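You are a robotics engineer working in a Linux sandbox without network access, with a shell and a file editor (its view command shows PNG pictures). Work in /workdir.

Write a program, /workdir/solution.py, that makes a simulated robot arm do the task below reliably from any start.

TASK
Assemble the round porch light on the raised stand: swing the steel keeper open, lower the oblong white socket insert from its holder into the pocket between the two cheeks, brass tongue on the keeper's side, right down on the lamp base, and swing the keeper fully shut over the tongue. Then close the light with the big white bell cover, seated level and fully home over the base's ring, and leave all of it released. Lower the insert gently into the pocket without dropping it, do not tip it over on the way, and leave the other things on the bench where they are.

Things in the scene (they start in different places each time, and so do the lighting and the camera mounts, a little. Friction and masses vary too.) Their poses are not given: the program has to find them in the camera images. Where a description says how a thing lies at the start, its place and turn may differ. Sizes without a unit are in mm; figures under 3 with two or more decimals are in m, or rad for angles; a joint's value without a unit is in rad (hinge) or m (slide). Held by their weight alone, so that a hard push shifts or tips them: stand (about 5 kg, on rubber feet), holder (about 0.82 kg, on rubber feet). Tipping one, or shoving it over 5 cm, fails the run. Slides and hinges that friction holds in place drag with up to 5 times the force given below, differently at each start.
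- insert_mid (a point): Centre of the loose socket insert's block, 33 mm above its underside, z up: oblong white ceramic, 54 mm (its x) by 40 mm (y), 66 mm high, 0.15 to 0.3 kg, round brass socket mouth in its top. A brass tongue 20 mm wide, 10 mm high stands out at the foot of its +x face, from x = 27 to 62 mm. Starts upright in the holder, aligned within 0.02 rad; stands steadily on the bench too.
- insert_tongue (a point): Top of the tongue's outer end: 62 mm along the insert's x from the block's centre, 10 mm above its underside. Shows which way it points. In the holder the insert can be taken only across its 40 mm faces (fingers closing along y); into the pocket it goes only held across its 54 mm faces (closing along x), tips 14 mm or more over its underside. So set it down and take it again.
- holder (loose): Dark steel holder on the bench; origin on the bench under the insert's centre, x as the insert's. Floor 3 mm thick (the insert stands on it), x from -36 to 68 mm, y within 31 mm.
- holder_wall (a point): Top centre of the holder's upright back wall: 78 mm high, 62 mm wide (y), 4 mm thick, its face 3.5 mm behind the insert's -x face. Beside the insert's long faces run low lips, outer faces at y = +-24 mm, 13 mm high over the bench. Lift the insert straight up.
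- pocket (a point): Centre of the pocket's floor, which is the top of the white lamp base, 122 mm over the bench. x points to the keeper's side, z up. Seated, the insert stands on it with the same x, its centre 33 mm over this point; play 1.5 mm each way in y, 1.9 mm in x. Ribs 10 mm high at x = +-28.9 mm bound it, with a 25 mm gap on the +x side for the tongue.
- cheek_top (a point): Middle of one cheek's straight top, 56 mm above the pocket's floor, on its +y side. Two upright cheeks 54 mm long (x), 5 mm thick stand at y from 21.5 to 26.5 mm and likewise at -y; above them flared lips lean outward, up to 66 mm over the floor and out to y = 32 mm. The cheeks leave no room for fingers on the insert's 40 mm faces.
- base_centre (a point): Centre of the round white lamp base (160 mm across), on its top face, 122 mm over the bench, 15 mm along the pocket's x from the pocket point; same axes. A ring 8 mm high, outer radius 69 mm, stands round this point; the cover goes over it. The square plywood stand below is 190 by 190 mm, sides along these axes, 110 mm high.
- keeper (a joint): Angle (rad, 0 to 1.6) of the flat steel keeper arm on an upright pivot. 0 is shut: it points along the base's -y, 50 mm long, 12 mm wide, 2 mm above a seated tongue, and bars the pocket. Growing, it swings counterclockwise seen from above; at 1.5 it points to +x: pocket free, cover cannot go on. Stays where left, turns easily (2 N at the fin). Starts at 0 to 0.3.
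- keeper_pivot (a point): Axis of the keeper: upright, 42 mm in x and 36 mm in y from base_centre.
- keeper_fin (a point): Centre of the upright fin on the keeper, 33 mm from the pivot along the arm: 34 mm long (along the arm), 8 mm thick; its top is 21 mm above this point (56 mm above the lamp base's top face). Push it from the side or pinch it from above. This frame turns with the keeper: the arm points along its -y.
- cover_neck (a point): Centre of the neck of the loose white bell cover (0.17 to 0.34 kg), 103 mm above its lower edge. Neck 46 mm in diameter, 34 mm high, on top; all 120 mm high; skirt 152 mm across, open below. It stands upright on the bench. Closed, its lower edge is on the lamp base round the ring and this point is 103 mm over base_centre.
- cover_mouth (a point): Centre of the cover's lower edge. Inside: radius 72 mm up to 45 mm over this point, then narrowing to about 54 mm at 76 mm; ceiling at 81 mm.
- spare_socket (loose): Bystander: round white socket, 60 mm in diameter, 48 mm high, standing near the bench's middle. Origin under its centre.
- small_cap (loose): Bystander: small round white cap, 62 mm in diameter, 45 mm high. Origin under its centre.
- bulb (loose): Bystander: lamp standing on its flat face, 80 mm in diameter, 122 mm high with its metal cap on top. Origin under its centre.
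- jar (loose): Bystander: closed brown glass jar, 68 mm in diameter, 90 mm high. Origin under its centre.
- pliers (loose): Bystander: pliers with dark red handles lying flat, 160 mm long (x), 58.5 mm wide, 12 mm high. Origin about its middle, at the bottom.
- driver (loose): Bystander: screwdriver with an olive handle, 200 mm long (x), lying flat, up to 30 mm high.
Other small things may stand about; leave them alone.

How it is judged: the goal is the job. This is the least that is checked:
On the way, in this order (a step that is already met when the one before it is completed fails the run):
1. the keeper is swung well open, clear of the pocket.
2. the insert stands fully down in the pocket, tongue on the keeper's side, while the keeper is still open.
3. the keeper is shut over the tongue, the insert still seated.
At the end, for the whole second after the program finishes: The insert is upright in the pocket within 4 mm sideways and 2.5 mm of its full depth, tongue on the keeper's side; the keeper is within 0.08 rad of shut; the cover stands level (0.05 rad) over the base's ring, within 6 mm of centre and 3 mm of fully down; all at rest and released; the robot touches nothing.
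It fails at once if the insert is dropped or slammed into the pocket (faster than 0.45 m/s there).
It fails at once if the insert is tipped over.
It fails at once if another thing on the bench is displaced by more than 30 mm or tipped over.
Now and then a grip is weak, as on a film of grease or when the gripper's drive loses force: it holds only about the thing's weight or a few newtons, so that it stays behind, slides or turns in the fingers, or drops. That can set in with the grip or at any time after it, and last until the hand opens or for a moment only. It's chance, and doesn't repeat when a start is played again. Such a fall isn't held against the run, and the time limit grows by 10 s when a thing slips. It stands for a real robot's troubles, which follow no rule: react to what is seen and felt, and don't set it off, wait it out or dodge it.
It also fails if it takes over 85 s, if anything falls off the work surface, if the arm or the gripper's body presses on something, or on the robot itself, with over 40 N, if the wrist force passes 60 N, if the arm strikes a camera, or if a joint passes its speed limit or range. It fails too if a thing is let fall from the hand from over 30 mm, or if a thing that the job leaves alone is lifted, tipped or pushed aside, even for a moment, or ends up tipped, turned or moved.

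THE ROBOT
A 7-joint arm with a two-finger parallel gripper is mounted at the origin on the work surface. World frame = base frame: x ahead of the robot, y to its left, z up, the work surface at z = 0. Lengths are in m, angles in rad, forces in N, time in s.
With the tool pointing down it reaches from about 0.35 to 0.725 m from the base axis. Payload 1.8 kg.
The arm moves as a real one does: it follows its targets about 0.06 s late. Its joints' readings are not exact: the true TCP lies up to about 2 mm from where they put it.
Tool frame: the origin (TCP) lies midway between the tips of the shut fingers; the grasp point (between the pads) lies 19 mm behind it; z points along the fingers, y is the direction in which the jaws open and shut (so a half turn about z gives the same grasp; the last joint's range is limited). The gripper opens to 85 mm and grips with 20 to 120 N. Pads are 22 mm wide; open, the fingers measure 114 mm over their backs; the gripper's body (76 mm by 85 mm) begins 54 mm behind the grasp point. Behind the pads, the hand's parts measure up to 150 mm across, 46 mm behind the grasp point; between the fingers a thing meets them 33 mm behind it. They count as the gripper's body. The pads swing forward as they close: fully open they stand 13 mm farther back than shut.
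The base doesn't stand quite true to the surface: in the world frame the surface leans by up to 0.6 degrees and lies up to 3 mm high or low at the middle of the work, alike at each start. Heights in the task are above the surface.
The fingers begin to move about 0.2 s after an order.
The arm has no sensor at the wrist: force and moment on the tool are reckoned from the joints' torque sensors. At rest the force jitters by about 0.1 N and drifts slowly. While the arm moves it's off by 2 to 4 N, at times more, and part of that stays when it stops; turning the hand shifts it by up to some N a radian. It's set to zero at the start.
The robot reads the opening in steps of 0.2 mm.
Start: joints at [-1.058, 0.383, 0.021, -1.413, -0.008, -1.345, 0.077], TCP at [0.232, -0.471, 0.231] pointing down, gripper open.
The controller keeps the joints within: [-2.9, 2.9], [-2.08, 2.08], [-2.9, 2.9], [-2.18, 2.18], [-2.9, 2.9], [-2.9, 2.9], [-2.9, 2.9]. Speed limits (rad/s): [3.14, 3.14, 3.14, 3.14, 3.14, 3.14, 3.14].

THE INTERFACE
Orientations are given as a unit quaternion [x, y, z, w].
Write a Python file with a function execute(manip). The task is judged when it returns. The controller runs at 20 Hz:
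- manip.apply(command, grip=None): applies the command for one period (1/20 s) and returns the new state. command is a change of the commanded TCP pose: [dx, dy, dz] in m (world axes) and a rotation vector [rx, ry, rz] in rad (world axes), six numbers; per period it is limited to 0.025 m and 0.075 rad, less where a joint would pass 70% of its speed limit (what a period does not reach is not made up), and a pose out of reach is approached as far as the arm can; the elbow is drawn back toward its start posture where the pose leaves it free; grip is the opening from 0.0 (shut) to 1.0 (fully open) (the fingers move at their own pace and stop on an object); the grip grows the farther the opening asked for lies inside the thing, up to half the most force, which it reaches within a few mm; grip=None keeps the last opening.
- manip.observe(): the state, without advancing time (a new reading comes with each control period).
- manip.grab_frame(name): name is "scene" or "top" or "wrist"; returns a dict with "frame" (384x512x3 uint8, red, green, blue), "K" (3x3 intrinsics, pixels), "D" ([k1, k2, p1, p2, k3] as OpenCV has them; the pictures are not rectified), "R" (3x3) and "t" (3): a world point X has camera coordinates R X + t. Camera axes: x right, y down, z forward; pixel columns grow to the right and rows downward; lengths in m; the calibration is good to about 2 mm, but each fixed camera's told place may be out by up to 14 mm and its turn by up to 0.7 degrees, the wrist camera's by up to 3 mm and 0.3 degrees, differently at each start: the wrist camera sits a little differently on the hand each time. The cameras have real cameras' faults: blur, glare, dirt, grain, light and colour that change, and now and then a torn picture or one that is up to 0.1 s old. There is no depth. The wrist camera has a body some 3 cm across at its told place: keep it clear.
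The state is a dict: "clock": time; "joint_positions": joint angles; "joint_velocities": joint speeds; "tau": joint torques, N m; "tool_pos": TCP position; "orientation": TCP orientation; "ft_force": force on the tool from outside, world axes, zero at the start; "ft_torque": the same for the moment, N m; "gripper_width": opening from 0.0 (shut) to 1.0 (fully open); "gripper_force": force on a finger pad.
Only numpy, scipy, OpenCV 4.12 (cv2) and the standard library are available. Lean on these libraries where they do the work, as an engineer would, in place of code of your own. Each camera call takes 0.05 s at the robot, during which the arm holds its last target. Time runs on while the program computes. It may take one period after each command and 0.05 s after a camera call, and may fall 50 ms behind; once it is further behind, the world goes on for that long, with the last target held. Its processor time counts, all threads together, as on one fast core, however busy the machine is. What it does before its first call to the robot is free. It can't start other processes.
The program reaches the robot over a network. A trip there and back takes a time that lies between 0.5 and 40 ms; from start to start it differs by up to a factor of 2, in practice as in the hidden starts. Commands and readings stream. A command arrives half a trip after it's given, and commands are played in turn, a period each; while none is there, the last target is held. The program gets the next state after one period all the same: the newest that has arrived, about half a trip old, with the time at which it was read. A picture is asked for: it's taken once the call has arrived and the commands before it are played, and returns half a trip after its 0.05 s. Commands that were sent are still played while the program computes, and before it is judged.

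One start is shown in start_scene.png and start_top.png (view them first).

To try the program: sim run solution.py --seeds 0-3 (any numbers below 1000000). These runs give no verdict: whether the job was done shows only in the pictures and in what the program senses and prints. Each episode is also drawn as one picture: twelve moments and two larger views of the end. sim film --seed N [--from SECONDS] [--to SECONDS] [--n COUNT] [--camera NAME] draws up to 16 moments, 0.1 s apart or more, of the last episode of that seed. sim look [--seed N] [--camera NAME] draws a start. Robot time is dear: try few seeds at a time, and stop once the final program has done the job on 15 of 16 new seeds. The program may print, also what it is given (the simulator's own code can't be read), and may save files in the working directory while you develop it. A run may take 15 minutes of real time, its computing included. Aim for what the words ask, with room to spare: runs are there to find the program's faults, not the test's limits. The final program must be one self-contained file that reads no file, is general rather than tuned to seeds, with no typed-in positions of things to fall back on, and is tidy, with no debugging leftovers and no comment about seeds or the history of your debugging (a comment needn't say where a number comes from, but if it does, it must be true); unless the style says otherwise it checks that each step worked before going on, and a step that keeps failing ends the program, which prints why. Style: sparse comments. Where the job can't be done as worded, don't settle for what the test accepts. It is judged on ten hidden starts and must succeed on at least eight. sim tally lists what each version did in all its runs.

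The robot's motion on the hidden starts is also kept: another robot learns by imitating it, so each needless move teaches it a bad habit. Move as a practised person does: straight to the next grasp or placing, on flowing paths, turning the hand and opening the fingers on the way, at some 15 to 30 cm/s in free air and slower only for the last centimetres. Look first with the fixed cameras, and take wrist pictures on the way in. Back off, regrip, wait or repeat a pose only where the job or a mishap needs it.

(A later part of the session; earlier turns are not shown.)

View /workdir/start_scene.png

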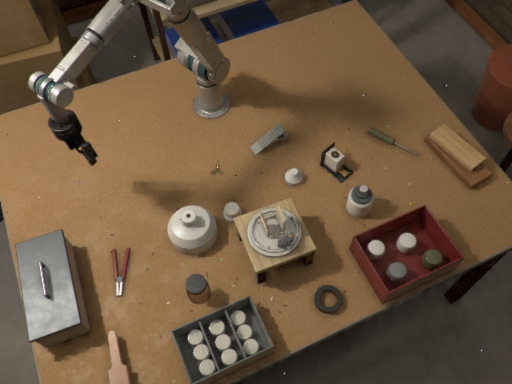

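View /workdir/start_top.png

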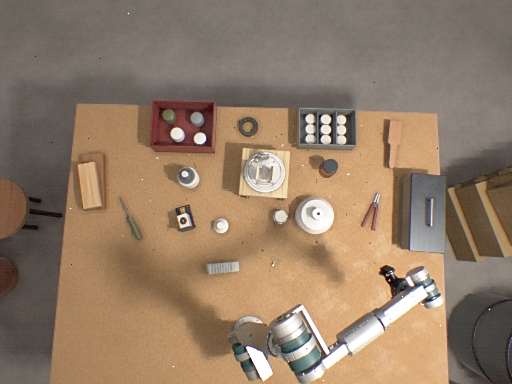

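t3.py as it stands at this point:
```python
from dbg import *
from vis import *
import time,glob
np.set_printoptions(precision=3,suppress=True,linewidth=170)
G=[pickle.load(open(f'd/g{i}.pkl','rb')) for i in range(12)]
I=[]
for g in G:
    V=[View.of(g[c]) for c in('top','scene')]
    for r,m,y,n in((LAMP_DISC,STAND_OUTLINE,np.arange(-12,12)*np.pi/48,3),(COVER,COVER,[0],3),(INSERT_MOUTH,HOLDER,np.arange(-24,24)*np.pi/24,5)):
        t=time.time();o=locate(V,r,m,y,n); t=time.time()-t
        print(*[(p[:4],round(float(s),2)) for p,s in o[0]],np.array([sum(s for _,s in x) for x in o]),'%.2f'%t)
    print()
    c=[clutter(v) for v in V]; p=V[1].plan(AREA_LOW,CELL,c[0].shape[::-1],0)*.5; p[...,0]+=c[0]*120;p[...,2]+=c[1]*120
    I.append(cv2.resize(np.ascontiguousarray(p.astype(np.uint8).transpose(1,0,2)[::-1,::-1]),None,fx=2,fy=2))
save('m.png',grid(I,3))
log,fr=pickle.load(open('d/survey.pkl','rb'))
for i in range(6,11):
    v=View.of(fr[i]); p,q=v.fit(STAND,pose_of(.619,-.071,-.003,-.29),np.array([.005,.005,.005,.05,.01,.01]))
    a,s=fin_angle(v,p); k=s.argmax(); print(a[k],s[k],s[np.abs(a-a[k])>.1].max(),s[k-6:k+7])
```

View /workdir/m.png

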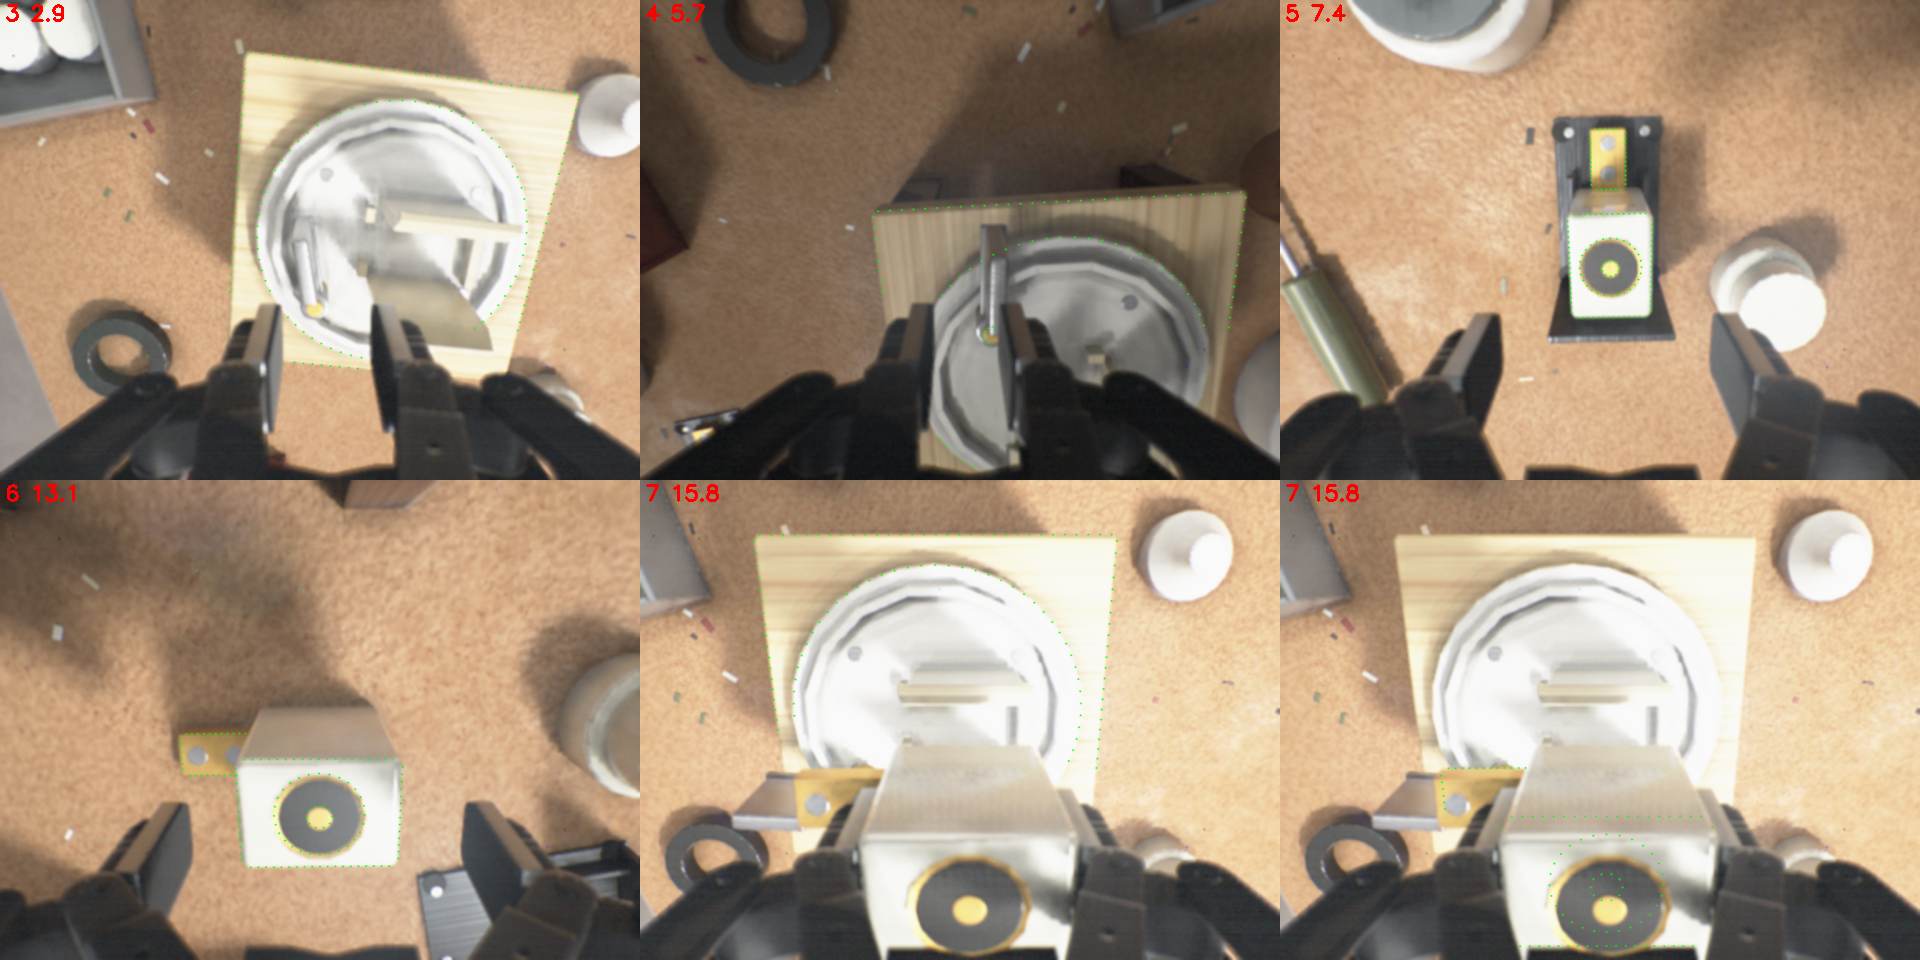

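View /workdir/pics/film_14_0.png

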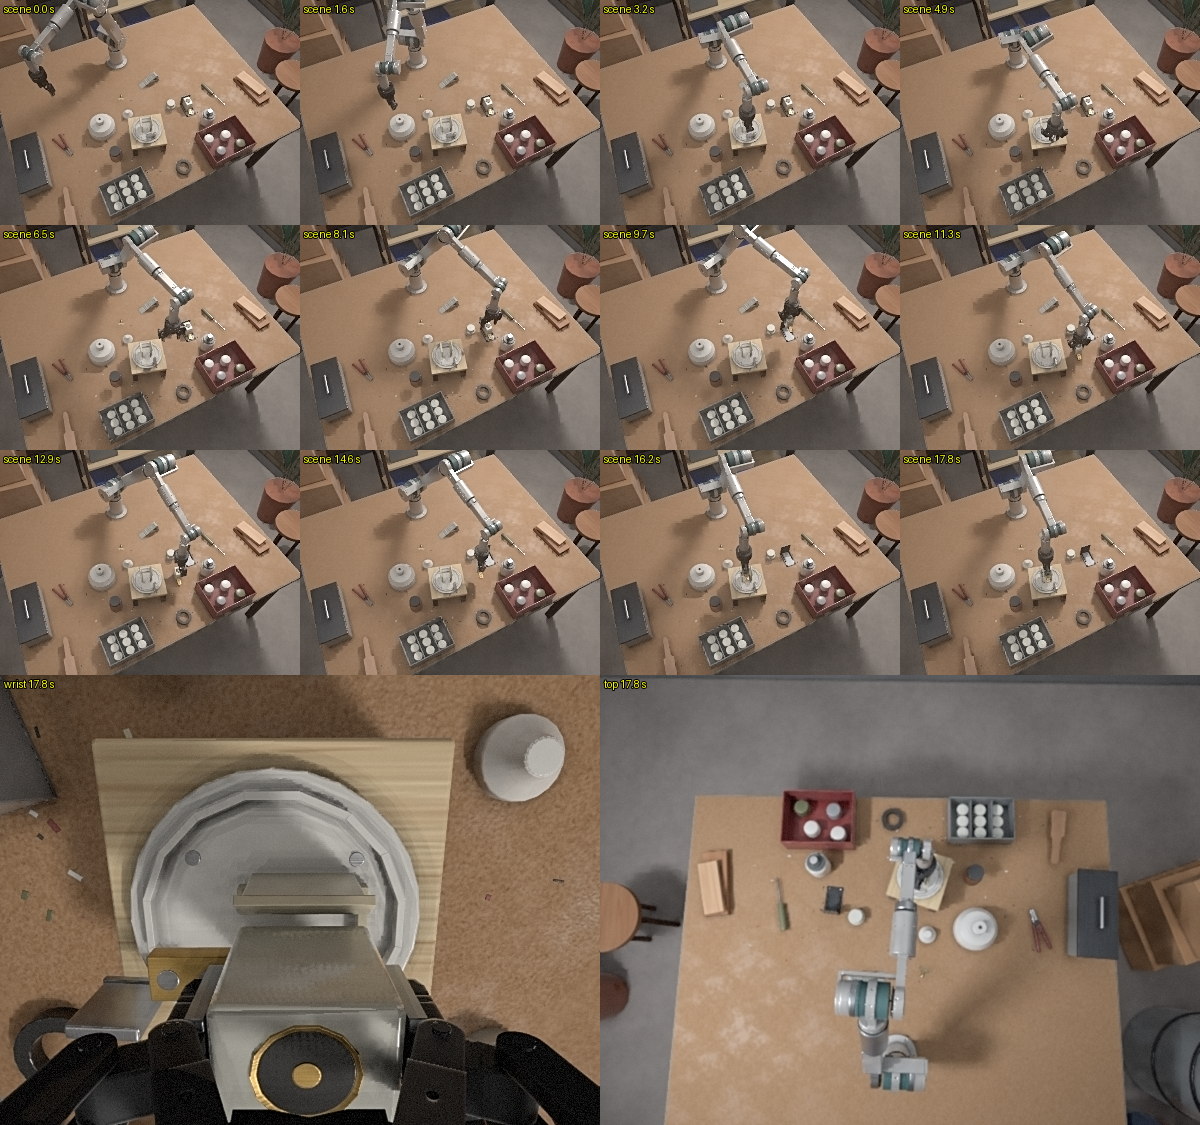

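```bash
cd /workdir; cat > plot.py <<'E'
import numpy as np,cv2
def plot(rows,t,path='m.png',W=1900,H=190):
    I=[]
    C=[(255,0,0),(0,150,0),(0,0,255),(200,0,200),(0,160,160),(0,0,0),(200,160,0)]
    for name,Y in rows:
        Y=np.asarray(Y).reshape(len(t),-1); im=np.full((H,W,3),255,np.uint8)
        lo,hi=np.nanmin(Y),np.nanmax(Y); hi+=1e-9
        X=(t-t[0])/(t[-1]-t[0])*(W-1)
        for k in range(int(t[0])+1,int(t[-1])+1):
            x=int((k-t[0])/(t[-1]-t[0])*(W-1)); cv2.line(im,(x,0),(x,H),(220,220,220)); cv2.putText(im,str(k),(x,H-3),0,.4,(0,0,0))
        f=lambda y:(H-8)-(y-lo)/(hi-lo)*(H-16)
        cv2.line(im,(0,int(f(0))),(W,int(f(0))),(150,150,150))
        for j in range(Y.shape[1]): cv2.polylines(im,[np.c_[X,f(Y[:,j])].astype(np.int32)],False,C[j],1,cv2.LINE_AA)
        cv2.putText(im,'%s [%.3g,%.3g]'%(name,lo,hi),(3,14),0,.5,(0,0,0)); im[-1]=0; I.append(im)
    cv2.imwrite(path,np.vstack(I)[...,::-1])
E
cat > fk.py <<'E'
import pickle,numpy as np
from scipy.spatial.transform import Rotation as Ro
from scipy.optimize import least_squares
np.set_printoptions(precision=4,suppress=True,linewidth=160)
L=[l[0] for l in pickle.load(open('d/survey.pkl','rb'))[0]]+[l[0] for l in pickle.load(open('d/r_8048.pkl','rb'))[0]]
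Q=np.array([s['joint_positions'] for s in L]);P=np.array([s['tool_pos'] for s in L]);R=Ro.from_quat([s['orientation'] for s in L])
import itertools
best=[]
for sg in itertools.product([1,-1],repeat=3):
    ax=np.array([[0,0,1],[0,sg[0],0],[0,0,1],[0,sg[1],0],[0,0,1],[0,sg[2],0],[0,0,1.]])
    r=Ro.identity(len(Q)); Rs=[]
    for j in range(7): r=r*Ro.from_rotvec(Q[:,j:j+1]*ax[j]); Rs.append(r.as_matrix())
    d=r.inv()*R; e=(d*d.mean().inv()).magnitude().max(); print(sg,e,d.mean().as_rotvec())
    if e<.02:
        A=np.concatenate([Rs[j][:,:,[0,1,2]] for j in range(7)],2).reshape(-1,21)
        x=np.linalg.lstsq(A,P.ravel(),rcond=1e-6)[0]; print(x.reshape(7,3),np.abs(A@x-P.ravel()).max())
E
python3 fk.py; python3 -c "
from plot import *
import pickle
log=pickle.load(open('d/survey.pkl','rb'))[0]
t=np.array([l[0]['clock'] for l in log]);g=lambda k:np.array([l[0][k] for l in log])
P=np.array([l[1] for l in log]); e=g('tool_pos')-np.r_[P[:1],P[:-1]]-[-.0057,-.0021,.0034]
plot([('e',np.clip(e*1e3,-10,10)),('v',np.diff(P,axis=0,prepend=P[:1])*20)]+[('qd%d'%(j+1),np.clip(g('joint_velocities')[:,j],-.15,.15)) for j in range(6)]+[('tau1',g('tau')[:,0])],t)
"
```

View /workdir/m.png

```text
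(1, 1, 1) 2.165739960631671 [-1.0878  0.6397  2.8766]
(1, 1, -1) 3.1311184672919494 [ 2.2813 -1.6072  1.1301]
(1, -1, 1) 3.1322832490656793 [ 2.4045 -1.8782  0.7482]
(1, -1, -1) 7.984481698260777e-16 [-0.      0.      3.1412]
[[ 0.      0.0304  0.2136]
 [-0.      0.0304  0.2206]
 [ 0.     -0.0288  0.2206]
 [ 0.     -0.0288  0.1833]
 [ 0.     -0.0199  0.1833]
 [ 0.     -0.0199  0.1545]
 [-0.     -0.      0.1545]] 1.6653345369377348e-15
(-1, 1, 1) 0.08149179694940936 [-0.0049 -0.0212  3.1412]
(-1, 1, -1) 3.139842391537308 [ 2.3927 -1.8725 -0.7498]
(-1, -1, 1) 3.141328575767362 [-2.2944  1.6061  1.1366]
(-1, -1, -1) 2.1618860308334122 [ 1.0787 -0.6559  2.8709]
```

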